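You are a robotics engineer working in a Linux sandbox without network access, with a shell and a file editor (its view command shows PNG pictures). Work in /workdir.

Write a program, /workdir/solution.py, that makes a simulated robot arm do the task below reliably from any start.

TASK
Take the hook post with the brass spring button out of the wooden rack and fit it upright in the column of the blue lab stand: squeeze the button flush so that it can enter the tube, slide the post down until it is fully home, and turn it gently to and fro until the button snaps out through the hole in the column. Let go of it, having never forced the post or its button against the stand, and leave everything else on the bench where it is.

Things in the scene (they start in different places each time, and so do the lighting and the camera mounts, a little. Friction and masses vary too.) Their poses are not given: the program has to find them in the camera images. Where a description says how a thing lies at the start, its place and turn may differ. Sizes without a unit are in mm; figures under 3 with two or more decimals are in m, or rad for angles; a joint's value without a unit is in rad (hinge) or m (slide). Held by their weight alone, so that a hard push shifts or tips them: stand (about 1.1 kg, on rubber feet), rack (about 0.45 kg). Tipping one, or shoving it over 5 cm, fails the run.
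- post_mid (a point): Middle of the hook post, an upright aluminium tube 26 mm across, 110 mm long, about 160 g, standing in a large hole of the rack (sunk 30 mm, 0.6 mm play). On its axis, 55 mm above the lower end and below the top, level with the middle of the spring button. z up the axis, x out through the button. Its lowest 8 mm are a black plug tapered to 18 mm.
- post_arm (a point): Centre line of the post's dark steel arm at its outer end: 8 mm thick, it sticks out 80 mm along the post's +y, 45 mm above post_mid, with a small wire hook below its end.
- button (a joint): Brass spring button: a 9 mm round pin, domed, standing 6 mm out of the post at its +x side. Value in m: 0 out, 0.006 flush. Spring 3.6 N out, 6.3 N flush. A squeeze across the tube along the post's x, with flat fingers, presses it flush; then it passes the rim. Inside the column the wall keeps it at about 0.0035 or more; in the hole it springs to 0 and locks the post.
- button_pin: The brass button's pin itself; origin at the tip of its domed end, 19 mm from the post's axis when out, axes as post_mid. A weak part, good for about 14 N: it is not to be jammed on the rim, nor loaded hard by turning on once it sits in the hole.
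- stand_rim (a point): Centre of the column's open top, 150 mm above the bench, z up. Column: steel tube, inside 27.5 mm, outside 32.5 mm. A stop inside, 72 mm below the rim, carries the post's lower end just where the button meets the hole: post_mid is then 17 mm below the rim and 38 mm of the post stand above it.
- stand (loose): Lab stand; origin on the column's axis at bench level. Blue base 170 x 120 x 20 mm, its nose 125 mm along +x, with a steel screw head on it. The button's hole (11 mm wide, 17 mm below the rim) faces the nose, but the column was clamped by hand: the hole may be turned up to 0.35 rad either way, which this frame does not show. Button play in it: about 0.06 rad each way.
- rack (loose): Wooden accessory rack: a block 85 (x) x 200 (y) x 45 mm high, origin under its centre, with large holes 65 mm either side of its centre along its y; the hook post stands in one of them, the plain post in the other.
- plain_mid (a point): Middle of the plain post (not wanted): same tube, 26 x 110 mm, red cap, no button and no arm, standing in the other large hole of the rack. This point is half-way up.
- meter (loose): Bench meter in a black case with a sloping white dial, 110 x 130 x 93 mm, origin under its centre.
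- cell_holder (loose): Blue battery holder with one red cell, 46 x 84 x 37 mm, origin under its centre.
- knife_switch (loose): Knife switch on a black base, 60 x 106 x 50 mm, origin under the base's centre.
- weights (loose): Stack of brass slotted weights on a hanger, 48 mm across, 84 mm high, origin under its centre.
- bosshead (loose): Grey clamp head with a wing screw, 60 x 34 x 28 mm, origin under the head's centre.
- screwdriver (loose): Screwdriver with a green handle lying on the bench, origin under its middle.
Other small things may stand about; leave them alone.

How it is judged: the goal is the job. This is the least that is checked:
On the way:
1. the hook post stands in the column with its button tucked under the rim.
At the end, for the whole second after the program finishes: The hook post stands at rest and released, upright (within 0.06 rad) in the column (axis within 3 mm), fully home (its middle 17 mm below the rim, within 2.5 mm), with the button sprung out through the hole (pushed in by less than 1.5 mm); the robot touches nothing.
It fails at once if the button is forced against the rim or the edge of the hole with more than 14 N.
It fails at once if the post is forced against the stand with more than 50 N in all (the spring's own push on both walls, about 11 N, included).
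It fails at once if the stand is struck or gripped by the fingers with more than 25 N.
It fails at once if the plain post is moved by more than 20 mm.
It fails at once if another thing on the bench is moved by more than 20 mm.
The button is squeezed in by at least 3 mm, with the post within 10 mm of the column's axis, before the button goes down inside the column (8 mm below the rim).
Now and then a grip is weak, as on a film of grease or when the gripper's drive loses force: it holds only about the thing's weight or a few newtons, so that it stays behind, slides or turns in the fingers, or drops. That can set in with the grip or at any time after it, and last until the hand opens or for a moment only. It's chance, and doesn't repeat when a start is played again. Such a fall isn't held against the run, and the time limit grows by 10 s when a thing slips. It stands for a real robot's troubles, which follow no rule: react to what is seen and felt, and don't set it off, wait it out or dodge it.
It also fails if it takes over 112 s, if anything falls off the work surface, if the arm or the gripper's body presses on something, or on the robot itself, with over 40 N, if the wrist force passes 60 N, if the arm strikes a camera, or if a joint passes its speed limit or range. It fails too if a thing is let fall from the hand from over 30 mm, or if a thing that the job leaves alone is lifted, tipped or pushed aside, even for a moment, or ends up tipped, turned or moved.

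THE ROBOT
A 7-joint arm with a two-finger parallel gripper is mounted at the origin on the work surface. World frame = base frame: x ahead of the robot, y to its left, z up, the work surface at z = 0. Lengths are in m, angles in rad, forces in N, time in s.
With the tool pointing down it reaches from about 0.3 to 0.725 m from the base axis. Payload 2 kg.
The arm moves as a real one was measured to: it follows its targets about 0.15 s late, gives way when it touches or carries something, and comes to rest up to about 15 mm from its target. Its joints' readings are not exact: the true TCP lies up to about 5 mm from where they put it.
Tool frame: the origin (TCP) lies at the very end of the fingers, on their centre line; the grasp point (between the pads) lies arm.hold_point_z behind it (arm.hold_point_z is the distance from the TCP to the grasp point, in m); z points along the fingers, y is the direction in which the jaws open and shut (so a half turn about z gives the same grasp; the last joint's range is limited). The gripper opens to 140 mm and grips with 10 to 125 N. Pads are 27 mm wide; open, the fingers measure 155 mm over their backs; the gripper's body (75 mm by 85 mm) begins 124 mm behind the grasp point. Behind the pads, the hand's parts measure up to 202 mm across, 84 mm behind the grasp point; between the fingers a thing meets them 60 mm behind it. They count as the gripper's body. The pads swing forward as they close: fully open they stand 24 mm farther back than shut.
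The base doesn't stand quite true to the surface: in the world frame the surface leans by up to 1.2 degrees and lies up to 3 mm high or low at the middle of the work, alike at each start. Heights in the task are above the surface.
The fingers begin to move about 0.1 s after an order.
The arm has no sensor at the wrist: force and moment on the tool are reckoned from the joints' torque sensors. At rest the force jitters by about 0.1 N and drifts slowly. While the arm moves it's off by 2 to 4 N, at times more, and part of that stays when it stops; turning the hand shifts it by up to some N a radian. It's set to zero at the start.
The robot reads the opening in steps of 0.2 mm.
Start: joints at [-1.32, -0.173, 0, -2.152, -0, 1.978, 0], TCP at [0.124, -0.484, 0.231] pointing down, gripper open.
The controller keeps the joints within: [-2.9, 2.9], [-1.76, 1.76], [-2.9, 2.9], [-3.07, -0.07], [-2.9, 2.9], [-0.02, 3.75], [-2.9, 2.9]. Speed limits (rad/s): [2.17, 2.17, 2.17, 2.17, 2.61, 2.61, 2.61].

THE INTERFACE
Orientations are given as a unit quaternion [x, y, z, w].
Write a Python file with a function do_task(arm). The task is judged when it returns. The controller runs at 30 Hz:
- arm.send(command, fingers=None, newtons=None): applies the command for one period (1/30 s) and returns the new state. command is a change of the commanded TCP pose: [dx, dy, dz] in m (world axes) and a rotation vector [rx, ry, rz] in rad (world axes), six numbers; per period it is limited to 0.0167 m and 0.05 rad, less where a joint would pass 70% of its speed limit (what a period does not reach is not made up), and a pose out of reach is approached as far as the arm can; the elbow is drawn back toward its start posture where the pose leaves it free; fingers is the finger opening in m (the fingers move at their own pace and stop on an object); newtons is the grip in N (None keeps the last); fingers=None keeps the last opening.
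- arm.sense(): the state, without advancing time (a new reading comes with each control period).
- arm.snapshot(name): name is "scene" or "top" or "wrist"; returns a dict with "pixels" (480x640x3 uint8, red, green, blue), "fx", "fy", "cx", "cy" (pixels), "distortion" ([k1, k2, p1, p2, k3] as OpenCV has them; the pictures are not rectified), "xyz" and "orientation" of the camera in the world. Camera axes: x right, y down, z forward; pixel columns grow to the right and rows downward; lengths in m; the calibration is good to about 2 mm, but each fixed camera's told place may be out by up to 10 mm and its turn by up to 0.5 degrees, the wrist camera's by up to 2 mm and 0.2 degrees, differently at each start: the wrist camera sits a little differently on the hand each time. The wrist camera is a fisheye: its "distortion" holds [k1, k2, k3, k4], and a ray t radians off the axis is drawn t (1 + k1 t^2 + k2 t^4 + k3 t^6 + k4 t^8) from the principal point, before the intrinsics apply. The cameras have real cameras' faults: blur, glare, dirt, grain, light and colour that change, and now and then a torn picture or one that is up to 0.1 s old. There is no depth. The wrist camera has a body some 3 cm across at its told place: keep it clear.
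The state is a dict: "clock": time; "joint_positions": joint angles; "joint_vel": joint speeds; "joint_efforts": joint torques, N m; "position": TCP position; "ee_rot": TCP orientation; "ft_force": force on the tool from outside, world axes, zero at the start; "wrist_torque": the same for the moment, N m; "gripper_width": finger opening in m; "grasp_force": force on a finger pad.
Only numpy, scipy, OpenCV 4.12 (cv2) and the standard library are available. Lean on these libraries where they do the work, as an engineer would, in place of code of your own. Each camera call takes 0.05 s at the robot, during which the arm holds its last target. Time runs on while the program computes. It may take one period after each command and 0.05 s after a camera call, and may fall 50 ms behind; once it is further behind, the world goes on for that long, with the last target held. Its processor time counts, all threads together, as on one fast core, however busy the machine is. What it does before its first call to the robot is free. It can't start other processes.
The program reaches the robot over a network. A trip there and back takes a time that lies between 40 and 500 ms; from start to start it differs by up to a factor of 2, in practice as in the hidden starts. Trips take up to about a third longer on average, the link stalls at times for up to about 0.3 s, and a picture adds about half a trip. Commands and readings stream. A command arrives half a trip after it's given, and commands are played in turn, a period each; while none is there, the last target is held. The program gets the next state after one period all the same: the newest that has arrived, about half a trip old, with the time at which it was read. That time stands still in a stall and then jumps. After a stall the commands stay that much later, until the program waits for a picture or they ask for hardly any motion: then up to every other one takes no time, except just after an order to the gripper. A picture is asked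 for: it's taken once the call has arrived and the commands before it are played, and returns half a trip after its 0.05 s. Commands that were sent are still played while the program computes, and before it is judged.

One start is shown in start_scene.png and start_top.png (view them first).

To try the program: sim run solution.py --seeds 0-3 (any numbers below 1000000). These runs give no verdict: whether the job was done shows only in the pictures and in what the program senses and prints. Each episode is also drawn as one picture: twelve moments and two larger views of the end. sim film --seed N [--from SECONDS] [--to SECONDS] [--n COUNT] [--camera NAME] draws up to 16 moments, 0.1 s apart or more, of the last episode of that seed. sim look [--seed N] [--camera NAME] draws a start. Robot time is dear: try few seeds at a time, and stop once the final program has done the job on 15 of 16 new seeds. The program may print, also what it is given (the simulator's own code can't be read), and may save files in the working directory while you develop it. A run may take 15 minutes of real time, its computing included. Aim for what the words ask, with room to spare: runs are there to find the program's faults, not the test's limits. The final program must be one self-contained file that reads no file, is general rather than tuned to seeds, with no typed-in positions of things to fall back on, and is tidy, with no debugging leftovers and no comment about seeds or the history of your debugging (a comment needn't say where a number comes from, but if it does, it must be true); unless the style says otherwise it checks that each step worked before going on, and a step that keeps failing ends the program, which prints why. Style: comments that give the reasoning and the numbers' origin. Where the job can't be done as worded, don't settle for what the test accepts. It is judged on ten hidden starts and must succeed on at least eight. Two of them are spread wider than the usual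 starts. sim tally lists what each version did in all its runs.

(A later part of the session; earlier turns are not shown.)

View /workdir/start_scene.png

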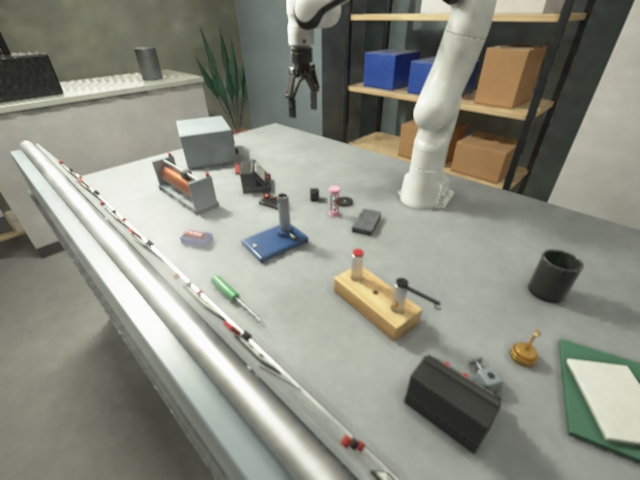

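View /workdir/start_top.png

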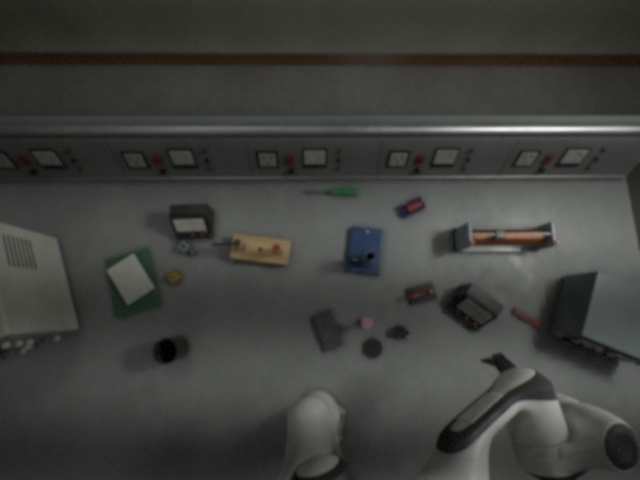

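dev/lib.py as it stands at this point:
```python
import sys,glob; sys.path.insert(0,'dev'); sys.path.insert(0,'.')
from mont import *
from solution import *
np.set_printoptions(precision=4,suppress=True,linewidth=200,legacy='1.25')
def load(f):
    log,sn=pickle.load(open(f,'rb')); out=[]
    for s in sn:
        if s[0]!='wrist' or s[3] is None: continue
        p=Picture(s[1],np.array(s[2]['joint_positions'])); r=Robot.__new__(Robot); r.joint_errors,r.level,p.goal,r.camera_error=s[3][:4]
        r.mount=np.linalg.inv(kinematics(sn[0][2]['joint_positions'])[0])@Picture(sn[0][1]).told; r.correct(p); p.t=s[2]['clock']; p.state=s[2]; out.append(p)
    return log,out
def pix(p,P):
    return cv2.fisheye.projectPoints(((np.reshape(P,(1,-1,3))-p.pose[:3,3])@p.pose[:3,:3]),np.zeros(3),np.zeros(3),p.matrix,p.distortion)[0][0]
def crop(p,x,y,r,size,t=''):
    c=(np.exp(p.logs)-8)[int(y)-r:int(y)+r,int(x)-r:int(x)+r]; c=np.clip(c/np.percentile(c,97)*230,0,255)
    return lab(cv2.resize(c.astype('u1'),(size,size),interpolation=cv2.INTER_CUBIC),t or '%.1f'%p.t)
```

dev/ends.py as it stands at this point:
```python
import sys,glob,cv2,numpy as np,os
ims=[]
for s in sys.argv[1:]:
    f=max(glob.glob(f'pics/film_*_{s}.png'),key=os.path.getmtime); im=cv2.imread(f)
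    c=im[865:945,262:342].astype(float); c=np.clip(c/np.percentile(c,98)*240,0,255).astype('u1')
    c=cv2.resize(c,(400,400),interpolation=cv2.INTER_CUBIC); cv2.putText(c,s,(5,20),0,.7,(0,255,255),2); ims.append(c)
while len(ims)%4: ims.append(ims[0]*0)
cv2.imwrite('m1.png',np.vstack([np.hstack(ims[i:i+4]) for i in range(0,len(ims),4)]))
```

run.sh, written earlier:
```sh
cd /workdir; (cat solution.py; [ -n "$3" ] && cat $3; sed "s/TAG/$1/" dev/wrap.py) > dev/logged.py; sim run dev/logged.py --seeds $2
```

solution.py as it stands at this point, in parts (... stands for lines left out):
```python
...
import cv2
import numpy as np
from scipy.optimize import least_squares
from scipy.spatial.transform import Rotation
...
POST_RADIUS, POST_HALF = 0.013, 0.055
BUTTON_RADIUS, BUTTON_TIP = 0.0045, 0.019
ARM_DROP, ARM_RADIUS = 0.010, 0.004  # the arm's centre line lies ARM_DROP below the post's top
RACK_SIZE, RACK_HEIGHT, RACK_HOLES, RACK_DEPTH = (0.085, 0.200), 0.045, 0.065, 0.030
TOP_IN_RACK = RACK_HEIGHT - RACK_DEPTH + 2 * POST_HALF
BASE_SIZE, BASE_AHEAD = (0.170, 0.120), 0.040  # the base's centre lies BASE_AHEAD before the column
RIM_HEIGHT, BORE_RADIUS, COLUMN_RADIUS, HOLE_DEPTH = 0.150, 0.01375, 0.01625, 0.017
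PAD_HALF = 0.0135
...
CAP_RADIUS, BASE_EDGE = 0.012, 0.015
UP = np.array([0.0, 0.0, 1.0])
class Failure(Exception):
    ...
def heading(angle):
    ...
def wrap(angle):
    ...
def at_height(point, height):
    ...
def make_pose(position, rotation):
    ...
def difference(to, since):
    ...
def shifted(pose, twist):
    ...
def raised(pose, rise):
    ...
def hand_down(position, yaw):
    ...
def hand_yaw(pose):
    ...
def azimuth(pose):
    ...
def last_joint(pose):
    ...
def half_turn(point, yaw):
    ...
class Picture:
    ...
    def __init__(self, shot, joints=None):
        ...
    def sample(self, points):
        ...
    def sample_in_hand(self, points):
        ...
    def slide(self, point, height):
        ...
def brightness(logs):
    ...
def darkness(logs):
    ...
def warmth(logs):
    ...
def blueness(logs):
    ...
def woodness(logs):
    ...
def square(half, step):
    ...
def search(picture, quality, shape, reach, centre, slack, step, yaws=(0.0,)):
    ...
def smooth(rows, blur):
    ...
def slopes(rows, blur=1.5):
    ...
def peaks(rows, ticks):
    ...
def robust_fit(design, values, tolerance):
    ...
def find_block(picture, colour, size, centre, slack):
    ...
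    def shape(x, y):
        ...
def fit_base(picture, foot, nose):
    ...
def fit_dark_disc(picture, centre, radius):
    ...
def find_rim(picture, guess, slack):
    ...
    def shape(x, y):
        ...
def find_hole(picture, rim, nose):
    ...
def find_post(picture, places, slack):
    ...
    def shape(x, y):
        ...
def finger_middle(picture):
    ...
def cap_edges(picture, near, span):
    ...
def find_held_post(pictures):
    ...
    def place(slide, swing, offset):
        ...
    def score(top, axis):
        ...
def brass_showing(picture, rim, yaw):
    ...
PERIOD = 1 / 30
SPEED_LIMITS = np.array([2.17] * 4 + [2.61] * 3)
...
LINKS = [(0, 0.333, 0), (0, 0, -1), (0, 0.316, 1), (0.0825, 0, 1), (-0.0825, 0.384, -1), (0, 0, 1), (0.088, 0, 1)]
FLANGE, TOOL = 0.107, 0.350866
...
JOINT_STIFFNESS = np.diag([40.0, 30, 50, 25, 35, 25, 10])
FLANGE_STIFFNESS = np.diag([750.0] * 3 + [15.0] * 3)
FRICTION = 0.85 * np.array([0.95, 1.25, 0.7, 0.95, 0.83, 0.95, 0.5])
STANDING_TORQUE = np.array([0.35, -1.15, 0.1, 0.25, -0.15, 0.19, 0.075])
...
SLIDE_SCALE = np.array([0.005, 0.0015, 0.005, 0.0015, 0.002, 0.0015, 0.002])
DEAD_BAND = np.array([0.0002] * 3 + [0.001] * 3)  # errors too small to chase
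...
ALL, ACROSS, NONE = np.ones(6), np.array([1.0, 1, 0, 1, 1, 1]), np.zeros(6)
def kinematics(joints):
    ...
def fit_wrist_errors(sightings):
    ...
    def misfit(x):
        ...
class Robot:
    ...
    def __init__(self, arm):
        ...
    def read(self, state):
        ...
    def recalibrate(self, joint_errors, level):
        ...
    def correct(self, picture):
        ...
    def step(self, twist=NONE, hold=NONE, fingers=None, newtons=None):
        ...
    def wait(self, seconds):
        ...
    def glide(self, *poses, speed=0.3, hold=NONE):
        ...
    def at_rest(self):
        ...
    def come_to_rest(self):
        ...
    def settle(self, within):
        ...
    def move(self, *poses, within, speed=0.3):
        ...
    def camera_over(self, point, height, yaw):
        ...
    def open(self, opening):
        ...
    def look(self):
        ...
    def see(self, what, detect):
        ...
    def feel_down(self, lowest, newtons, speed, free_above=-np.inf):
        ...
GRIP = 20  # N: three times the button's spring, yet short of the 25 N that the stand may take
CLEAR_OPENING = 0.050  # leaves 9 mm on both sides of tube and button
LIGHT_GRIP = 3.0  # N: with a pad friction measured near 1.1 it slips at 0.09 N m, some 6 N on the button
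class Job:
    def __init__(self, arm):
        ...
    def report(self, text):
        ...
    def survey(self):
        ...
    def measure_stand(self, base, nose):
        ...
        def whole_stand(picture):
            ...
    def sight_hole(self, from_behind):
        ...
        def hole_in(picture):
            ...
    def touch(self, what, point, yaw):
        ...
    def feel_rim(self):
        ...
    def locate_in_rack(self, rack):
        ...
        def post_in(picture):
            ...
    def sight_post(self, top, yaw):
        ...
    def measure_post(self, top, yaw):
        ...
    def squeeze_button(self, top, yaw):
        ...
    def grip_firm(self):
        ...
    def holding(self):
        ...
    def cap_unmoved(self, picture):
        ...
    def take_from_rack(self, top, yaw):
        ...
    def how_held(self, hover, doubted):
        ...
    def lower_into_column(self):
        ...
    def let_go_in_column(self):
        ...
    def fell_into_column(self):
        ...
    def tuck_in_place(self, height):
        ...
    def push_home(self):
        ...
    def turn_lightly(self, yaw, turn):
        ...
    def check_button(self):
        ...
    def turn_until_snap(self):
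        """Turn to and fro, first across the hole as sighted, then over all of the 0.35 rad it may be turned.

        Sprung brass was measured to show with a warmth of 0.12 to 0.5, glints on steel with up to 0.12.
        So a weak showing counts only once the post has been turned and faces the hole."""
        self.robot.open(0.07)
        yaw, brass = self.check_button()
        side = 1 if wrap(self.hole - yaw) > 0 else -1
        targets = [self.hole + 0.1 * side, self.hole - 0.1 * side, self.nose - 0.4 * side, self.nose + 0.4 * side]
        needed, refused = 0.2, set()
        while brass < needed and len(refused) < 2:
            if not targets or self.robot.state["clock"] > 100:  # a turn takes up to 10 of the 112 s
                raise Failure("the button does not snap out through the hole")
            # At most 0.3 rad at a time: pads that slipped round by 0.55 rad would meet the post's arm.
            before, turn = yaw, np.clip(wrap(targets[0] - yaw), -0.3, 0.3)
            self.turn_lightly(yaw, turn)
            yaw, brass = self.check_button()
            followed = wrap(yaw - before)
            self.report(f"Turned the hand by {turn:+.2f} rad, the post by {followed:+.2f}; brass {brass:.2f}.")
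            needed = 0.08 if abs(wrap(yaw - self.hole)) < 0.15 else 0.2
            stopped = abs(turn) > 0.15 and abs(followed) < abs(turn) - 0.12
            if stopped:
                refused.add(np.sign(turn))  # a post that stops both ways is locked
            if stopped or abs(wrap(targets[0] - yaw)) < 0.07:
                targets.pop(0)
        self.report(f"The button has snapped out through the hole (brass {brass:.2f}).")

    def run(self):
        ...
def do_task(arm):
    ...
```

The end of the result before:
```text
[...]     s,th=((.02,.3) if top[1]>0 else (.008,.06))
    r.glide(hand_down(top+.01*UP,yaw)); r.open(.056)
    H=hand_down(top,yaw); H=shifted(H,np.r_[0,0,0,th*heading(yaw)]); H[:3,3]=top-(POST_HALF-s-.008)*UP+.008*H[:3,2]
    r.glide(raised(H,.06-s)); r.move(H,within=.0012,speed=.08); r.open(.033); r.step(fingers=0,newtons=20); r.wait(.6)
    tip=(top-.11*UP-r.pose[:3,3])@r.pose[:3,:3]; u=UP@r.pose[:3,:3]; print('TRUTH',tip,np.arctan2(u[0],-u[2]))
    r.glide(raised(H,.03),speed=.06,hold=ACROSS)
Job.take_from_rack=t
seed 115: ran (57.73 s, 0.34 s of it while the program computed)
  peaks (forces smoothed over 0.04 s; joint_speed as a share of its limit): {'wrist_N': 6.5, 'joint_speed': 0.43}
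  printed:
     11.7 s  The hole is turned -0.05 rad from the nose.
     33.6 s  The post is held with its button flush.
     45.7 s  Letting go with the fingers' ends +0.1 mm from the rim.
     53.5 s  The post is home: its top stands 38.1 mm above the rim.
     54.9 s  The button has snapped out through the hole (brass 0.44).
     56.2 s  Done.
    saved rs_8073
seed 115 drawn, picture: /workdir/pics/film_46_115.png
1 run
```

```bash
cd /workdir && bash dev/run.sh t 109 dev/stay.py; bash dev/run.sh u 32 dev/slip.py; python3 - <<'E'
import sys; sys.path.insert(0,'dev')
from lib import *
for f in glob.glob('data/r[stu]_*'):
  log,P=load(f); print(f)
  t0=P[3].t if len(P)<5 else max(p.t for p in P if p.t<14)
  for st,g,p,tr,sl in log[::9]:
    if t0<st['clock']<t0+6.5: print('%.2f goal %s z %s  F %s w %.1f'%(st['clock'],(g[:3,3]*1e3).round(1),(p[:3,3]*1e3).round(1),np.round(st['ft_force'],1),st['gripper_width']*1e3))
E
```

```text
seed 109: ran (98.32 s, 0.58 s of it while the program computed)
  peaks (forces smoothed over 0.04 s; joint_speed as a share of its limit): {'wrist_N': 5.77, 'joint_speed': 0.4}
  printed:
     12.2 s  The hole is turned +0.35 rad from the nose.
     39.2 s  The grip does not hold; taking the post again.
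     55.8 s  The post is held with its button flush.
     66.1 s  The post has slipped out of the fingers; looking for it in the column, then in the rack.
     73.8 s  The button is not under the rim; squeezing it in place.
     86.5 s  Letting go with the fingers' ends +0.1 mm from the rim.
     94.0 s  The post is home: its top stands 38.1 mm above the rim.
     95.5 s  The button has snapped out through the hole (brass 0.21).
     96.8 s  Done.
    saved rt_6088
seed 109 drawn, picture: /workdir/pics/film_47_109.png
1 run
seed 32: ran (91.47 s, 1.06 s of it while the program computed)
  peaks (forces smoothed over 0.04 s; joint_speed as a share of its limit): {'wrist_N': 6.79, 'joint_speed': 0.35}
  printed:
     12.5 s  The hole is turned -0.27 rad from the nose.
    TRUTH [-0.00455547 -0.00108339  0.06359884] 0.06272240739118164
     47.2 s  The post hangs 7 mm low, swung by 0.06 rad.
     59.4 s  Letting go with the fingers' ends +13.1 mm from the rim.
     65.6 s  The button is not under the rim; squeezing it in place.
     79.1 s  Letting go with the fingers' ends +0.0 mm from the rim.
     87.0 s  The post is home: its top stands 38.1 mm above the rim.
     88.6 s  The button has snapped out through the hole (brass 0.34).
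     89.9 s  Done.
    saved ru_1711
seed 32 drawn, picture: /workdir/pics/film_48_32.png
1 run
data/rt_6088.pkl
12.38 goal [ 480.3 -207.3  179.9] z [ 480.6 -207.3  178.9]  F [ 3.7 -2.7  1.9] w 0.0
12.68 goal [ 496.3 -210.3  178.5] z [ 480.8 -207.4  179.1]  F [ 3.7 -2.7  1.9] w 0.0
12.97 goal [ 545.4 -219.5  174.1] z [ 487.8 -207.9  180.5]  F [ 2.5 -2.4  1.7] w 0.0
13.28 goal [ 606.5 -230.9  168.6] z [ 527.  -214.6  178.5]  F [ 1.6 -1.9 -0.5] w 0.0
13.57 goal [ 640.7 -237.4  165.5] z [ 589.4 -225.3  171.5]  F [ 2.  -2.4  2.6] w 0.0
13.87 goal [ 646.7 -238.5  165. ] z [ 634.2 -233.9  164.4]  F [ 3.4 -1.8  0.7] w 0.0
14.18 goal [ 646.7 -238.5  165. ] z [ 646.8 -238.1  163.8]  F [ 3.  -2.9  0.1] w 0.0
14.47 goal [ 646.7 -238.5  163.5] z [ 647.5 -238.4  164.1]  F [ 2.4 -3.   0.1] w 0.0
14.78 goal [ 646.7 -238.5  160. ] z [ 647.5 -238.4  164. ]  F [ 2.5 -3.3  0.7] w 0.0
15.07 goal [ 646.7 -238.5  156.5] z [ 646.8 -237.9  160.3]  F [ 3.  -3.2  0.7] w 0.0
15.38 goal [ 646.7 -238.5  153.1] z [ 645.7 -237.7  157.2]  F [ 3.6 -3.8  0.9] w 0.0
15.68 goal [ 646.7 -238.5  149.6] z [ 645.4 -237.7  154. ]  F [ 3.6 -3.1  1.3] w 0.0
15.97 goal [ 646.7 -238.5  146.1] z [ 645.6 -237.8  151.5]  F [ 3.2 -2.6  4.5] w -0.0
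16.27 goal [ 646.7 -238.5  151.5] z [ 645.6 -237.8  151.3]  F [ 2.6 -2.6  6.1] w -0.0
16.57 goal [ 646.7 -238.5  151.5] z [ 645.7 -237.9  151.5]  F [ 2.6 -2.7  3.6] w -0.0
16.88 goal [ 646.7 -238.5  160.4] z [ 645.7 -237.8  150. ]  F [ 2.6 -2.7  3.7] w -0.0
17.18 goal [ 646.7 -238.5  179.6] z [ 647.7 -238.7  153.5]  F [ 4.2 -2.9 -0.5] w -0.0
17.48 goal [ 646.6 -238.   180. ] z [ 648.4 -239.1  179.4]  F [ 2.9 -2.8  1.4] w -0.0
17.77 goal [ 642.5 -222.8  180.8] z [ 647.8 -238.6  181.8]  F [ 3.  -3.   0.7] w 49.4
18.07 goal [ 627.7 -168.   183.8] z [ 647.3 -229.   178.9]  F [ 2.5 -3.8  0.1] w 119.7
18.38 goal [605.3 -85.5 188.3] z [ 638.9 -184.4  181.8]  F [ 2.3 -3.   0.6] w 120.0
data/ru_1711.pkl
12.56 goal [414.1 135.3 180. ] z [413.9 135.4 180.2]  F [-0.3  3.1 -0.1] w 0.0
12.86 goal [422.4 134.1 179.4] z [413.9 135.5 180.2]  F [-0.2  3.2 -0. ] w 0.0
13.17 goal [463.4 128.4 176.3] z [416.2 132.8 180.1]  F [-0.1  3.1  0.1] w 0.0
13.46 goal [533.3 118.6 171. ] z [440.  128.5 180.7]  F [-0.7  4.3 -0.3] w 0.0
13.77 goal [590.5 110.6 166.6] z [501.  121.  177.3]  F [-1.5  3.6 -0.7] w 0.0
14.06 goal [610.8 107.8 165.1] z [576.1 112.8 168.2]  F [ 0.8  2.7 -0.9] w 0.0
14.37 goal [612.2 107.6 165. ] z [606.6 108.4 164.2]  F [-0.3  1.7  0.1] w 0.0
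14.67 goal [612.2 107.6 165. ] z [613.  108.8 164.2]  F [-0.5  2.5 -0.3] w 0.0
14.97 goal [612.2 107.6 162.5] z [613.  108.8 164.2]  F [-0.5  2.5 -0.2] w 0.0
15.27 goal [612.2 107.6 159.4] z [613.  108.8 163.9]  F [-0.7  2.8 -0.2] w 0.0
15.57 goal [612.2 107.6 156.2] z [611.7 108.2 160.5]  F [-0.7  3.4 -0.8] w 0.0
15.87 goal [612.2 107.6 153. ] z [610.5 107.6 157.5]  F [ 0.   3.3 -1. ] w 0.0
16.16 goal [612.2 107.6 149.8] z [610.6 107.5 154.3]  F [ 0.3  3.3 -0.9] w 0.0
16.46 goal [612.2 107.6 146.6] z [611.2 107.6 151.3]  F [-0.1  3.7  2.3] w -0.0
16.77 goal [612.2 107.6 151.3] z [611.2 107.6 151.2]  F [-0.7  3.6  5. ] w -0.0
17.06 goal [612.2 107.6 151.3] z [611.2 107.6 151.3]  F [-0.4  3.8  2.1] w -0.0
17.37 goal [612.2 107.6 153.4] z [611.2 107.6 150.1]  F [-0.4  3.7  2. ] w -0.0
17.66 goal [612.2 107.6 176.6] z [611.3 107.6 150.2]  F [ 0.7  3.5 -0.7] w -0.0
17.97 goal [612.2 107.5 180. ] z [614.4 108.2 166.8]  F [-0.3  3.9 -2. ] w -0.0
18.27 goal [610.9 100.4 180.7] z [613.2 108.1 182.5]  F [ 1.2  4.1 -1.4] w 14.0
18.56 goal [603.2  59.1 184.8] z [612.4 104.9 180.8]  F [ 1.   3.9 -0.7] w 87.0
18.87 goal [588.8 -19.  192.6] z [611.6  78.5 181.4]  F [1.1 3.4 1.2] w 120.0
data/rs_8073.pkl
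11.73 goal [367.9 -78.5 180. ] z [366.8 -77.7 180.6]  F [ 4.6 -0.8  0.2] w 0.0
12.04 goal [372.3 -78.9 179.7] z [366.8 -77.7 180.6]  F [ 4.5 -0.7  0.3] w 0.0
12.33 goal [403.2 -81.6 177.2] z [368.4 -77.9 180. ]  F [ 4.3 -0.6  0.3] w 0.0
12.64 goal [466.5 -87.3 172.2] z [387.3 -81.1 180.7]  F [ 3.9 -0.5  1.8] w 0.0
12.93 goal [527.3 -92.7 167.4] z [440.6 -84.4 178.8]  F [5.3 0.6 0.6] w 0.0
13.23 goal [554.2 -95.1 165.2] z [511.3 -91.6 170.2]  F [5.8 1.5 0.4] w 0.0
13.53 goal [557.2 -95.3 165. ] z [554.1 -95.4 163.2]  F [4.7 0.5 1.5] w 0.0
13.83 goal [557.2 -95.3 165. ] z [558.7 -95.8 164.5]  F [3.5 0.5 0.9] w 0.0
14.14 goal [557.2 -95.3 162.7] z [558.7 -95.8 164.5]  F [3.5 0.5 1.1] w 0.0
14.44 goal [557.2 -95.3 159.3] z [558.5 -95.2 163.9]  F [3.5 0.6 1.4] w 0.0
14.73 goal [557.2 -95.3 155.9] z [556.5 -95.2 159.8]  F [4.2 1.4 1.4] w 0.0
15.03 goal [557.2 -95.3 152.5] z [554.9 -95.4 156.8]  F [4.1 1.7 1.7] w 0.0
15.33 goal [557.2 -95.3 149.2] z [555.1 -95.3 154.3]  F [3.7 1.8 4.9] w -0.0
15.64 goal [557.2 -95.3 154.3] z [555.1 -95.3 154.2]  F [3.2 2.2 7.8] w -0.0
15.93 goal [557.2 -95.3 154.3] z [555.2 -95.3 154.4]  F [3.5 2.1 4. ] w -0.0
16.24 goal [557.2 -95.3 160.4] z [555.2 -95.3 150.1]  F [3.5 2.2 4. ] w -0.0
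16.54 goal [557.2 -95.3 179.6] z [557.  -95.6 153.3]  F [5.1 2.4 0.3] w -0.0
16.83 goal [557.1 -94.9 180.1] z [558.5 -96.1 178.5]  F [5.  1.1 2.1] w -0.0
17.14 goal [554.3 -79.5 181.8] z [557.4 -95.9 182.2]  F [5.  0.5 1.2] w 47.4
17.44 goal [543.9 -23.9 187.9] z [556.9 -87.2 180.5]  F [ 5.4 -1.2  1.5] w 119.3
17.73 goal [528.3  59.5 197.1] z [551.1 -41.9 184.9]  F [ 6.1 -1.7 -1.8] w 120.0
18.04 goal [514.3 134.5 205.4] z [534.1  44.3 195.6]  F [ 4.4 -0.9 -0.6] w 120.0
```

```bash
cd /workdir && python3 - <<'E'
s=open('solution.py').read()
a="""self.robot.state["clock"] > 100:  # a turn takes up to 10 of the 112 s"""
assert s.count(a)==1
s=s.replace(a,"""self.robot.state["clock"] > 110:  # a turn takes 10 s, and 122 s is the most allowed""")
open('solution.py','w').write(s)
E
awk 'length>120' solution.py; cp solution.py dev/v5.py; sed -n '/^class Job/,$p' solution.py | sed -n '60,300p'; sim run solution.py --seeds 116-119
```

```text
        return robot.correct(pictures[-1])

    def sight_hole(self, from_behind):
        """Find the hole's direction, a second time from right opposite it, where its sides hide it evenly."""
        def hole_in(picture):
            rim = find_rim(picture, self.rim, 0.005)
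            return None if rim is None else find_hole(picture, rim, self.nose)
        robot, first = self.robot, hole_in(from_behind)
        self.hole = self.nose if first is None else first
        robot.move(robot.camera_over(self.rim - 0.16 * heading(self.hole), 0.18, self.nose), within=0.008)
        second = hole_in(robot.look())
        if second is not None:
            self.hole = second
        if first is None and second is None:
            self.report("The hole does not show; it will be found by turning.")
        else:
            self.report(f"The hole is turned {self.hole - self.nose:+.2f} rad from the nose.")

    def touch(self, what, point, yaw):
        """The height at which the shut fingers meet a top that should lie at point."""
        self.robot.move(hand_down(point + 0.015 * UP, yaw), within=0.002)
        height = self.robot.feel_down(point[2] - 0.018, 2.5, 0.012)
        if height is None or abs(height - point[2]) > 0.010:
            raise Failure(f"the fingers do not meet {what} where it should be")
        return height

    def feel_rim(self):
        """Set the working frame's height by touch. By sight it was measured to be up to 4.4 mm out, too
        much to tell whether the post is home, or whether its button is on the rim or under it."""
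        robot = self.robot
        wall = self.rim + (BORE_RADIUS + COLUMN_RADIUS) / 2 * heading(self.nose + np.pi / 2)  # under both fingers
        height = self.touch("the rim", wall, self.nose)
        robot.recalibrate(robot.joint_errors, raised(robot.level, RIM_HEIGHT - height))
        robot.glide(raised(robot.goal, 0.03))

    def locate_in_rack(self, rack):
        robot = self.robot
        robot.step(fingers=0.12)  # out of the camera's way
        robot.move(robot.camera_over(rack, 0.21, 0.0), within=0.01)

        def post_in(picture):
            block = find_block(picture, woodness, RACK_SIZE, rack, 0.05)
            if block is None:
                return None
            along = RACK_HOLES * heading(block[1] + np.pi / 2)
            # The rack gives the post's place to 6 mm. A wider search could take the tube's shaded side for the cap.
            return find_post(picture, [at_height(block[0] + s * along, TOP_IN_RACK) for s in (-1, 1)], 0.01)
        return robot.see("the hook post standing in the rack", post_in)[1]

    def sight_post(self, top, yaw):
        """Look from straight above, where an error in height does not shift what is seen."""
        robot = self.robot
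        robot.step(fingers=0.0, newtons=GRIP)
        height = max(top[2], RIM_HEIGHT) + 0.025
        robot.move(robot.camera_over(top, height, yaw + half_turn(top, yaw)), within=0.006)
        return robot.see("the post's cap and arm", lambda picture: find_post(picture, [top], 0.025))

    def measure_post(self, top, yaw):
        """Top and yaw of the post. Its height is felt, as the grip must be within 2 mm of the button's middle."""
        picture, (top, yaw) = self.sight_post(top, yaw)
        height = self.touch("the post's top", top, yaw + half_turn(top, yaw))
        return picture.slide(top, height), yaw

    def squeeze_button(self, top, yaw):
        """Grip the post with the fingers' ends level with the button's middle; say whether the grip is firm."""
        robot = self.robot
        self.flip = half_turn(top, yaw)
        middle, aside = top - POST_HALF * UP, (BUTTON_TIP - POST_RADIUS) / 2 * heading(yaw)
        robot.glide(hand_down(top + aside + 0.010 * UP, yaw + self.flip))
        robot.open(CLEAR_OPENING)
        if robot.feel_down(middle[2] + 0.006, 6, 0.04) is not None:
            raise Failure("the fingers meet something on their way down beside the post")
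        robot.glide(hand_down(middle + aside, yaw + self.flip), hold=ACROSS)
        robot.settle(0.001)
        # The hand starts centred on tube and button together, and follows as the button goes in.
        # Otherwise the spring's 4 to 6 N would bear on rack or stand, about enough to tip them.
        robot.open(BUTTON_TIP + POST_RADIUS + 0.003)
        openings = np.linspace(BUTTON_TIP + POST_RADIUS, 2 * POST_RADIUS, 24)
        for opening in openings:
            robot.step(np.r_[-aside / len(openings), 0, 0, 0], fingers=opening)
        robot.step(fingers=0.0, newtons=GRIP)
        robot.wait(robot.delay + 0.1)
        return self.grip_firm()

    def grip_firm(self):
        return abs(self.robot.width - 2 * POST_RADIUS) < 0.0012 and self.robot.grip > 0.6 * GRIP

    def holding(self):
        return self.robot.width > 0.018

    def cap_unmoved(self, picture):
        """For each side of the cap that showed when the post was taken, whether it is still in place, to
        within a slide of 2 mm. A greasy grip feels like a good one and is found out only in this way."""
        shifts = abs(cap_edges(picture, self.cap, 0.0025) - self.cap)
        return shifts[np.isfinite(self.cap)] < 0.0008

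    def take_from_rack(self, top, yaw):
        """Grip the post and try the grip with a lift of 18 mm, at which the rack still guides it."""
        robot = self.robot
        for _ in range(3):
            top, yaw = self.measure_post(top, yaw)
            firm = self.squeeze_button(top, yaw)
            seat = robot.goal.copy()
            if firm:
                self.cap = cap_edges(robot.look(), [-0.0015, -0.0015], 0.003)
                robot.glide(raised(seat, 0.018), speed=0.06, hold=ACROSS)
                robot.come_to_rest()
                # In the rack the post can only slide, which moves both sides. Against a black background
                # neither may show; how_held() then measures afresh.
                unmoved = self.cap_unmoved(robot.look())
                if (unmoved.any() or not unmoved.size) and self.grip_firm():
                    self.report("The post is held with its button flush.")
                    return
                robot.feel_down(seat[2, 3], 2.5, 0.012)
            self.report("The grip does not hold; taking the post again.")
            robot.open(CLEAR_OPENING)
            robot.glide(raised(seat, 0.105), speed=0.15, hold=ACROSS)
        raise Failure("the post keeps slipping in the fingers")

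    def how_held(self, hover, doubted):
        """The post's lower end in the tool frame and its swing; None if the hand is empty."""
        robot = self.robot
        pictures = [robot.look()]
        if not self.holding():
            return None
        unmoved = self.cap_unmoved(pictures[0])
        if unmoved.size and unmoved.all() and not doubted:
            return POST_HALF * UP, 0.0
        # From here the camera sees the lower end against the plain blue of the base.
        over_base = 0.015 * UP + 0.07 * heading(self.nose) - 0.045 * hover[:3, 0]
        robot.move(shifted(hover, np.r_[over_base, 0, 0, 0]), within=0.01)
        pictures.append(robot.look())
        if not self.holding():
            return None
        held = find_held_post(pictures)
        if held is None:
            raise Failure("cannot make out how the post hangs in the fingers")
        slide = np.linalg.norm(held[0]) - POST_HALF
        self.report(f"The post hangs {1e3 * slide:.0f} mm low, swung by {held[1]:.2f} rad.")
        return held

    def lower_into_column(self):
        """Carry the post over, lower it as far as it goes and let go. False if it is lost on the way.

        Gripped as planned it stops with the fingers on the rim, and after a slip with the button on it.
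        Either feels 3.5 N plus the overshoot, which leaves room under the button's 14 N."""
        robot = self.robot
        yaw = self.hole + self.flip
        hover = hand_down(self.rim + (POST_HALF + 0.04) * UP, yaw)  # clears the rim after a slide of up to 40 mm
        robot.glide(raised(robot.goal, hover[2, 3] - robot.goal[2, 3]), hover)
        for attempt in range(3):
            held = self.how_held(hover, doubted=attempt > 0)
            if held is None:
                return False
            tip, swing = held
            entry = shifted(hover, np.r_[0, 0, 0, swing * hover[:3, 1]])  # the post upright, its end at the rim
            entry[:3, 3] = self.rim - entry[:3, :3] @ tip
            if swing:
                robot.move(raised(entry, 0.035), within=0.003)
            robot.glide(raised(entry, 0.014 if swing else 0.008), speed=0.06, hold=ACROSS)
            robot.settle(0.0012)
            height = robot.feel_down(entry[2, 3] - POST_HALF - 0.012, 3.5, 0.012, free_above=entry[2, 3] - 0.002)
            if height is not None and height < entry[2, 3] - 0.018 and self.holding():  # well past its taper
                self.let_go_in_column()
                return True
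            robot.glide(raised(entry, 0.04), speed=0.1)
            if not self.holding():
                return False
            self.report("The post does not enter the column; looking again.")
            robot.move(robot.camera_over(self.rim, hover[2, 3] + 0.015, yaw), within=0.01)
            self.rim = robot.see("the column's rim", lambda picture: find_rim(picture, self.rim, 0.02))[1]
            hover[:2, 3] = self.rim[:2]
            robot.move(raised(hover, 0.015), within=0.01)
        raise Failure("the post does not enter the column")

    def let_go_in_column(self):
        """Open and rise clear of the post. Whether its button is under the rim shows in push_home()."""
        robot = self.robot
        above = robot.pose[2, 3] - RIM_HEIGHT
        self.report(f"Letting go with the fingers' ends {1e3 * above:+.1f} mm from the rim.")
        robot.open(CLEAR_OPENING)
        robot.glide(raised(robot.goal, 0.075 - above), speed=0.1)

    def fell_into_column(self):
        robot = self.robot
        self.report("The post has slipped out of the fingers; looking for it in the column, then in the rack.")
        robot.step(fingers=0.12)
        robot.move(robot.camera_over(self.rim, 0.25, self.hole), within=0.01)
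        return find_post(robot.look(), [self.rim + (POST_HALF + BUTTON_RADIUS) * UP], 0.006) is not None

    def tuck_in_place(self, height):
        """Squeeze the button of a post that rests on it, turn it toward the hole and lower it under the rim."""
        robot = self.robot
        top = at_height(self.rim, height)
        _, (_, yaw) = self.sight_post(top, self.hole)
        robot.glide(hand_down(top + 0.02 * UP, yaw + half_turn(top, yaw)))
        if self.squeeze_button(top, yaw):
            robot.glide(raised(hand_down(robot.goal[:3, 3], self.hole + self.flip), 0.003), speed=0.1)
            robot.come_to_rest()
            if robot.feel_down(RIM_HEIGHT - 0.012, 3.5, 0.008, free_above=np.inf) is None:
                raise Failure("the fingers do not meet the rim")
        self.let_go_in_column()

    def push_home(self):
        """Push on the post's top with shut fingers, which needs no grip and measures how deep it sits."""
        robot = self.robot
        home, level_with_rim = RIM_HEIGHT + POST_HALF - HOLE_DEPTH, RIM_HEIGHT + POST_HALF
        lowest = home - 0.025  # the arm gives way by about 1 mm for each N
        for attempt in range(4):
            robot.move(hand_down(self.rim + 0.070 * UP, self.hole), within=0.003, speed=0.1)
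            robot.open(0.0)
            # A tucked post was measured to slide at about its own weight, so the first push is light.
            height = robot.feel_down(lowest, 2.5, 0.012)
            # One that rests on its button stands BUTTON_RADIUS above level_with_rim and must not be pushed.
            if height is not None and home + 0.001 < height < level_with_rim + 0.0025:
                inside = height < level_with_rim - BUTTON_RADIUS
                height = robot.feel_down(lowest, 6 + 3 * attempt * inside, 0.007)
            if height is None:
                raise Failure("the post is not in the column")
            robot.glide(raised(robot.goal, 0.014))
            if height < home + 0.002:
                self.report(f"The post is home: its top stands {1e3 * (height - RIM_HEIGHT):.1f} mm above the rim.")
                return
            if height > level_with_rim:
                self.report("The button is not under the rim; squeezing it in place.")
                self.tuck_in_place(height)
        raise Failure("the post does not go home")

    def turn_lightly(self, yaw, turn):
        """Turn the post in a grip that slips once the button has locked it."""
        robot = self.robot
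        robot.move(hand_down(robot.goal[:3, 3], yaw), hand_down(self.rim + 0.012 * UP, yaw), within=0.001, speed=0.08)
        robot.open(2 * POST_RADIUS + 0.004)
        # The gripper's least force is 10 N, so the grip is set by the opening: measured at 9 N for each mm.
        opening = 2 * POST_RADIUS - 0.0003
        for _ in range(4):
            robot.step(fingers=opening, newtons=10)
            robot.wait(robot.delay + 0.2)
            if abs(robot.grip - LIGHT_GRIP) < 0.8:
                count = round(abs(turn) / 0.2 / PERIOD) + 1
                for _ in range(count):
seed 116: ran (63.03 s, 0.28 s of it while the program computed)
  peaks (forces smoothed over 0.04 s; joint_speed as a share of its limit): {'wrist_N': 6.74, 'joint_speed': 0.47}
  printed:
     10.7 s  The hole is turned +0.22 rad from the nose.
     32.4 s  The post is held with its button flush.
     44.7 s  Letting go with the fingers' ends +0.2 mm from the rim.
     52.7 s  The post is home: its top stands 38.1 mm above the rim.
     59.8 s  Turned the hand by +0.15 rad, the post by +0.12; brass 0.26.
     59.8 s  The button has snapped out through the hole (brass 0.26).
     61.6 s  Done.
seed 117: ran (59.63 s, 0.31 s of it while the program computed)
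  peaks (forces smoothed over 0.04 s; joint_speed as a share of its limit): {'wrist_N': 6.08, 'joint_speed': 0.42}
  printed:
     11.8 s  The hole is turned +0.05 rad from the nose.
     36.4 s  The post is held with its button flush.
     48.1 s  Letting go with the fingers' ends +0.2 mm from the rim.
     55.5 s  The post is home: its top stands 38.1 mm above the rim.
     56.9 s  The button has snapped out through the hole (brass 0.33).
     58.2 s  Done.
seed 118: ran (57.82 s, 0.25 s of it while the program computed)
  peaks (forces smoothed over 0.04 s; joint_speed as a share of its limit): {'wrist_N': 6.59, 'joint_speed': 0.35}
  printed:
     11.1 s  The hole is turned +0.28 rad from the nose.
     34.3 s  The post is held with its button flush.
     46.3 s  Letting go with the fingers' ends +0.1 mm from the rim.
     53.7 s  The post is home: its top stands 38.1 mm above the rim.
     55.1 s  The button has snapped out through the hole (brass 0.33).
     56.3 s  Done.
seed 119: ran (56.71 s, 0.25 s of it while the program computed)
  peaks (forces smoothed over 0.04 s; joint_speed as a share of its limit): {'wrist_N': 7.17, 'joint_speed': 0.62}
  printed:
     10.7 s  The hole is turned +0.12 rad from the nose.
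     31.8 s  The post is held with its button flush.
     44.9 s  Letting go with the fingers' ends +0.1 mm from the rim.
     52.8 s  The post is home: its top stands 38.2 mm above the rim.
     54.0 s  The button has snapped out through the hole (brass 0.38).
     55.3 s  Done.
seed 116 drawn, picture: /workdir/pics/film_52_116.png
seed 117 drawn, picture: /workdir/pics/film_52_117.png
seed 118 drawn, picture: /workdir/pics/film_52_118.png
seed 119 drawn, picture: /workdir/pics/film_52_119.png
4 run
```

```bash
cd /workdir && sim run solution.py --seeds 120-125
```

```text
seed 120: ran (58.35 s, 0.23 s of it while the program computed)
  peaks (forces smoothed over 0.04 s; joint_speed as a share of its limit): {'wrist_N': 6.0, 'joint_speed': 0.41}
  printed:
     12.1 s  The hole is turned +0.11 rad from the nose.
     34.2 s  The post is held with its button flush.
     46.3 s  Letting go with the fingers' ends +0.1 mm from the rim.
     54.1 s  The post is home: its top stands 38.1 mm above the rim.
     55.6 s  The button has snapped out through the hole (brass 0.29).
     56.8 s  Done.
seed 121: ran (57.4 s, 0.23 s of it while the program computed)
  peaks (forces smoothed over 0.04 s; joint_speed as a share of its limit): {'wrist_N': 7.44, 'joint_speed': 0.39}
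  printed:
     12.0 s  The hole is turned -0.31 rad from the nose.
     34.4 s  The post is held with its button flush.
     46.2 s  Letting go with the fingers' ends +0.2 mm from the rim.
     53.4 s  The post is home: its top stands 38.2 mm above the rim.
     54.7 s  The button has snapped out through the hole (brass 0.29).
     56.0 s  Done.
seed 122: ran (60.36 s, 0.25 s of it while the program computed)
  peaks (forces smoothed over 0.04 s; joint_speed as a share of its limit): {'wrist_N': 6.04, 'joint_speed': 0.38}
  printed:
     12.5 s  The hole is turned +0.33 rad from the nose.
     35.3 s  The post is held with its button flush.
     47.7 s  Letting go with the fingers' ends +0.0 mm from the rim.
     56.0 s  The post is home: its top stands 38.0 mm above the rim.
     57.5 s  The button has snapped out through the hole (brass 0.31).
     58.8 s  Done.
seed 123: ran (61.1 s, 0.29 s of it while the program computed)
  peaks (forces smoothed over 0.04 s; joint_speed as a share of its limit): {'wrist_N': 7.17, 'joint_speed': 0.38}
  printed:
     11.5 s  The hole is turned +0.02 rad from the nose.
     36.1 s  The post is held with its button flush.
     49.1 s  Letting go with the fingers' ends +0.1 mm from the rim.
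     56.8 s  The post is home: its top stands 38.2 mm above the rim.
     58.3 s  The button has snapped out through the hole (brass 0.33).
     59.6 s  Done.
seed 124: ran (56.68 s, 0.28 s of it while the program computed)
  peaks (forces smoothed over 0.04 s; joint_speed as a share of its limit): {'wrist_N': 5.48, 'joint_speed': 0.37}
  printed:
     10.6 s  The hole is turned -0.10 rad from the nose.
     33.7 s  The post is held with its button flush.
     45.5 s  Letting go with the fingers' ends +0.1 mm from the rim.
     52.8 s  The post is home: its top stands 38.1 mm above the rim.
     54.0 s  The button has snapped out through the hole (brass 0.24).
     55.2 s  Done.
seed 125: ran (53.96 s, 0.3 s of it while the program computed)
  peaks (forces smoothed over 0.04 s; joint_speed as a share of its limit): {'wrist_N': 6.39, 'joint_speed': 0.31}
  printed:
     10.7 s  The hole is turned +0.22 rad from the nose.
     31.6 s  The post is held with its button flush.
     42.8 s  Letting go with the fingers' ends +0.1 mm from the rim.
     50.0 s  The post is home: its top stands 38.1 mm above the rim.
     51.3 s  The button has snapped out through the hole (brass 0.22).
     52.5 s  Done.
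seed 120 drawn, picture: /workdir/pics/film_58_120.png
seed 121 drawn, picture: /workdir/pics/film_58_121.png
seed 122 drawn, picture: /workdir/pics/film_58_122.png
seed 123 drawn, picture: /workdir/pics/film_58_123.png
seed 124 drawn, picture: /workdir/pics/film_58_124.png
seed 125 drawn, picture: /workdir/pics/film_58_125.png
6 run
```

```bash
cd /workdir && sim run solution.py --seeds 126-131; sim tally | tail -5; python3 dev/ends.py $(seq 116 131)
```

View /workdir/m1.png

```text
seed 126: ran (79.84 s, 0.57 s of it while the program computed)
  peaks (forces smoothed over 0.04 s; joint_speed as a share of its limit): {'wrist_N': 6.72, 'joint_speed': 0.41}
  printed:
     11.7 s  The hole is turned -0.08 rad from the nose.
     35.3 s  The post is held with its button flush.
     40.8 s  The post hangs 3 mm low, swung by 0.00 rad.
     50.7 s  Letting go with the fingers' ends +9.2 mm from the rim.
     56.3 s  The button is not under the rim; squeezing it in place.
     68.4 s  Letting go with the fingers' ends -0.0 mm from the rim.
     75.8 s  The post is home: its top stands 38.0 mm above the rim.
     77.1 s  The button has snapped out through the hole (brass 0.25).
     78.4 s  Done.
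seed 127: ran (80.98 s, 0.36 s of it while the program computed)
  peaks (forces smoothed over 0.04 s; joint_speed as a share of its limit): {'wrist_N': 8.72, 'joint_speed': 0.37}
  printed:
     11.2 s  The hole is turned +0.17 rad from the nose.
     33.8 s  The grip does not hold; taking the post again.
     49.6 s  The post is held with its button flush.
     62.2 s  Letting go with the fingers' ends +0.1 mm from the rim.
     69.8 s  The post is home: its top stands 38.1 mm above the rim.
     77.5 s  Turned the hand by +0.16 rad, the post by +0.14; brass 0.40.
     77.5 s  The button has snapped out through the hole (brass 0.40).
     79.4 s  Done.
seed 128: ran (58.69 s, 0.24 s of it while the program computed)
  peaks (forces smoothed over 0.04 s; joint_speed as a share of its limit): {'wrist_N': 7.57, 'joint_speed': 0.33}
  printed:
     11.9 s  The hole is turned -0.29 rad from the nose.
     35.4 s  The post is held with its button flush.
     47.1 s  Letting go with the fingers' ends +0.2 mm from the rim.
     54.6 s  The post is home: its top stands 38.2 mm above the rim.
     56.0 s  The button has snapped out through the hole (brass 0.29).
     57.2 s  Done.
seed 129: ran (55.71 s, 0.24 s of it while the program computed)
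  peaks (forces smoothed over 0.04 s; joint_speed as a share of its limit): {'wrist_N': 5.57, 'joint_speed': 0.37}
  printed:
     11.1 s  The hole is turned -0.13 rad from the nose.
     33.0 s  The post is held with its button flush.
     44.5 s  Letting go with the fingers' ends +0.2 mm from the rim.
     51.8 s  The post is home: its top stands 38.1 mm above the rim.
     53.0 s  The button has snapped out through the hole (brass 0.30).
     54.3 s  Done.
seed 130: ran (63.47 s, 0.25 s of it while the program computed)
  peaks (forces smoothed over 0.04 s; joint_speed as a share of its limit): {'wrist_N': 6.46, 'joint_speed': 0.35}
  printed:
     12.1 s  The hole is turned -0.34 rad from the nose.
     38.0 s  The post is held with its button flush.
     51.0 s  Letting go with the fingers' ends +0.2 mm from the rim.
     59.1 s  The post is home: its top stands 38.2 mm above the rim.
     60.6 s  The button has snapped out through the hole (brass 0.36).
     61.9 s  Done.
seed 131: ran (60.76 s, 0.24 s of it while the program computed)
  peaks (forces smoothed over 0.04 s; joint_speed as a share of its limit): {'wrist_N': 5.97, 'joint_speed': 0.45}
  printed:
     11.5 s  The hole is turned +0.29 rad from the nose.
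     36.1 s  The post is held with its button flush.
     48.3 s  Letting go with the fingers' ends +0.1 mm from the rim.
     56.4 s  The post is home: its top stands 38.1 mm above the rim.
     57.9 s  The button has snapped out through the hole (brass 0.33).
     59.2 s  Done.
seed 126 drawn, picture: /workdir/pics/film_64_126.png
seed 127 drawn, picture: /workdir/pics/film_64_127.png
seed 128 drawn, picture: /workdir/pics/film_64_128.png
seed 129 drawn, picture: /workdir/pics/film_64_129.png
seed 130 drawn, picture: /workdir/pics/film_64_130.png
seed 131 drawn, picture: /workdir/pics/film_64_131.png
6 run
version 18, dev/logged.py: 1 runs, on seeds 115; peak wrist force 9 N, highest fall 0 mm, largest shift of a thing to be left alone 0 mm
version 19, dev/logged.py: 1 runs, on seeds 115; peak wrist force 6 N, highest fall 1 mm, largest shift of a thing to be left alone 0 mm
version 20, dev/logged.py: 1 runs, on seeds 109; peak wrist force 6 N, highest fall 14 mm, largest shift of a thing to be left alone 1 mm
version 21, dev/logged.py: 1 runs, on seeds 32; peak wrist force 7 N, highest fall 1 mm, largest shift of a thing to be left alone 0 mm
version 22, solution.py as it stands: 16 runs, on seeds 116-131; peak wrist force 9 N, highest fall 1 mm, largest shift of a thing to be left alone 1 mm
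```

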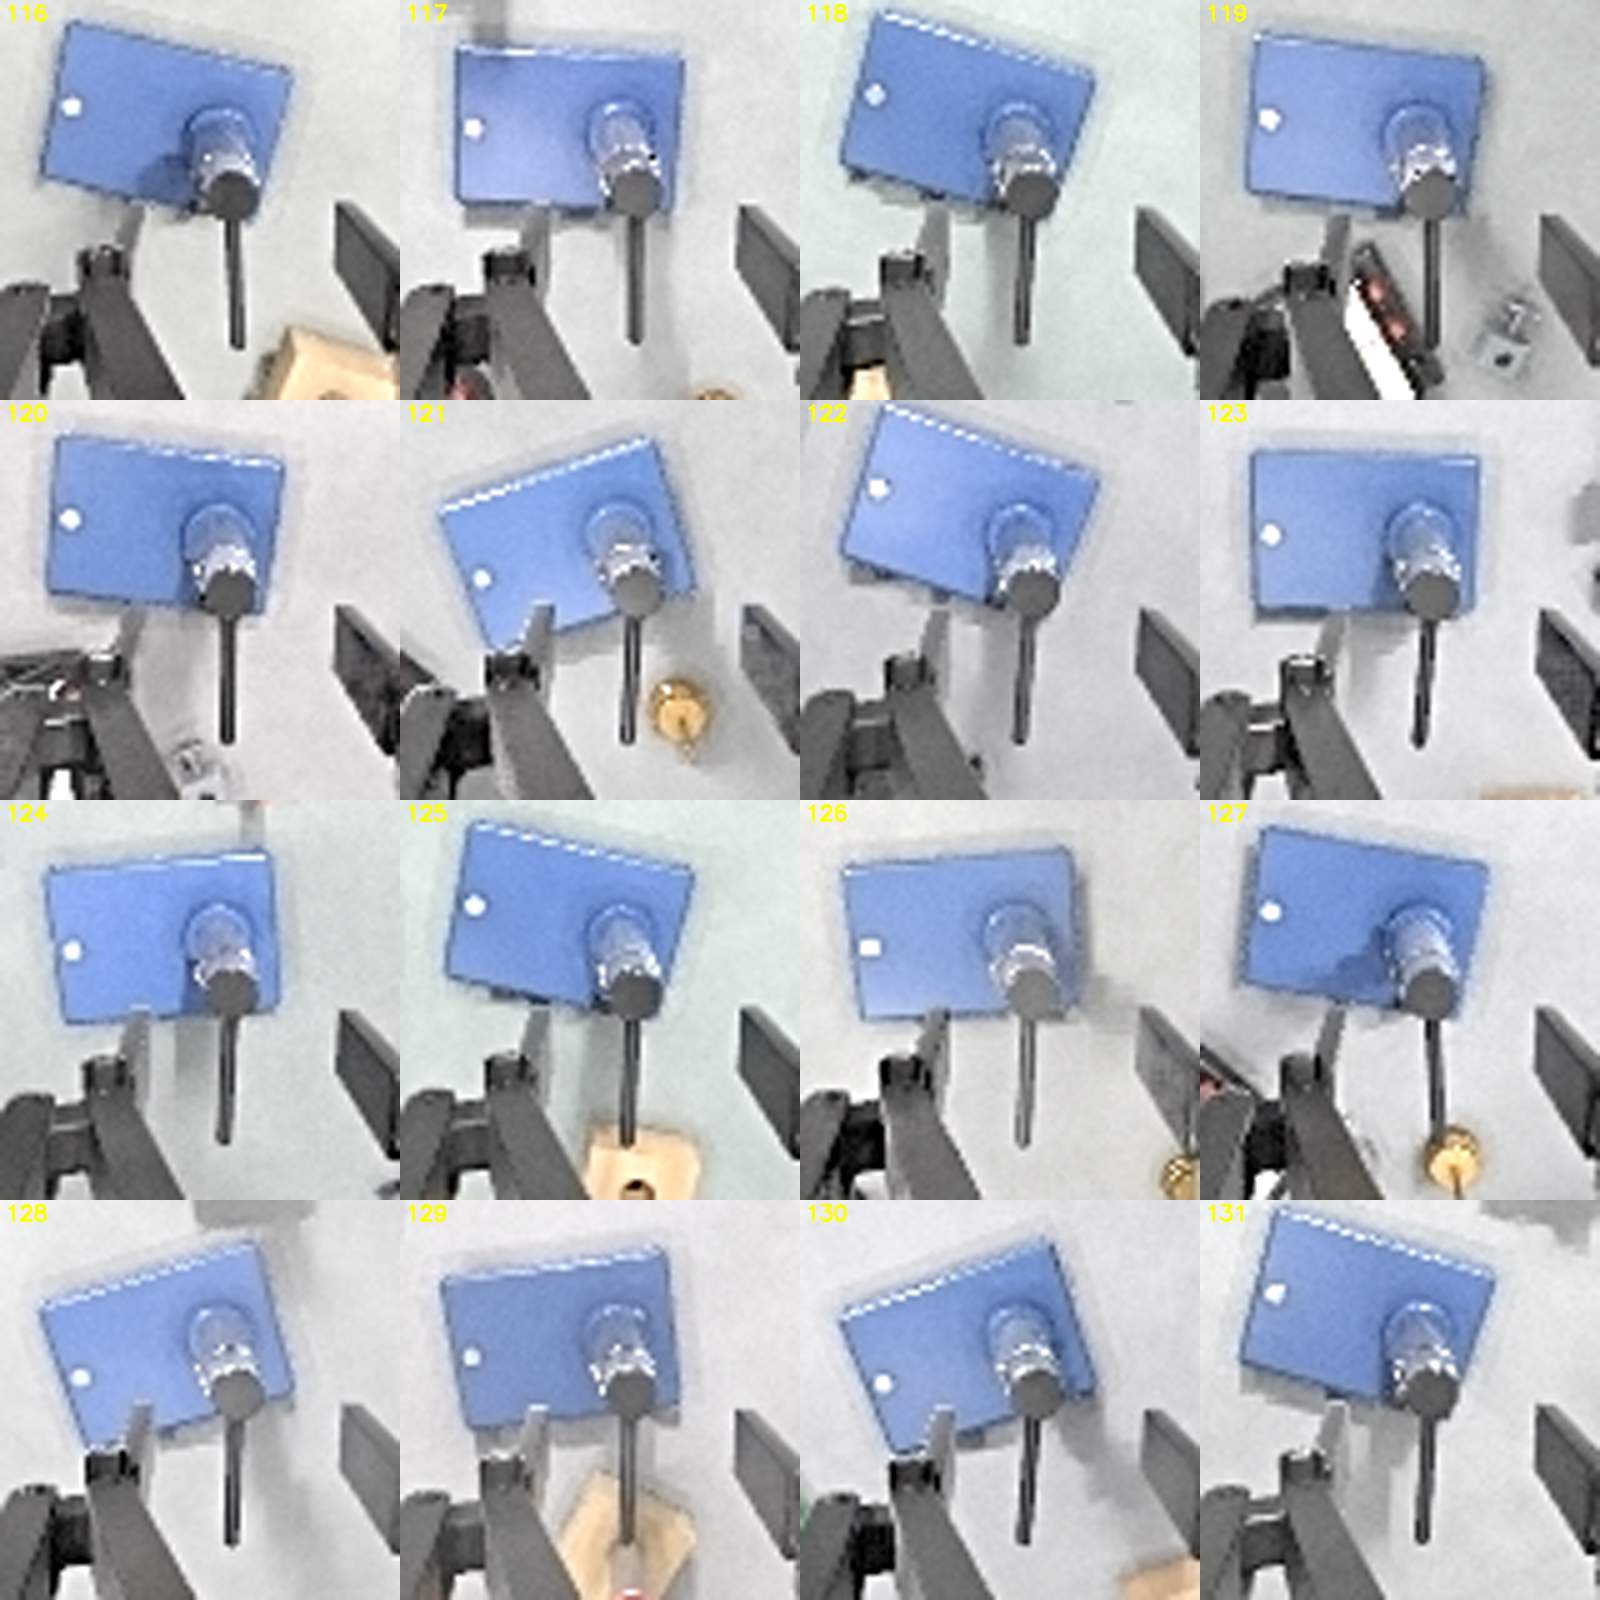

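```bash
cd /workdir && cmp solution.py dev/v5.py && grep -niE "seed|debug|todo|open\(.*['\"]|pickle" solution.py; grep -n "^import\|^from" solution.py; python3 - <<'E'
import ast,re
s=open('solution.py').read(); t=ast.parse(s)
names={n.name for n in ast.walk(t) if isinstance(n,(ast.FunctionDef,ast.ClassDef))}|{n.id for a in t.body if isinstance(a,ast.Assign) for n in ast.walk(a) if isinstance(n,ast.Name) and n.id.isupper()}
print('unused:',[n for n in names if len(re.findall(r'\b'+n+r'\b',s))<2], len(s.splitlines()),'lines')
E
```

```text
16:import cv2
17:import numpy as np
18:from scipy.optimize import least_squares
19:from scipy.spatial.transform import Rotation
unused: ['do_task'] 963 lines
```

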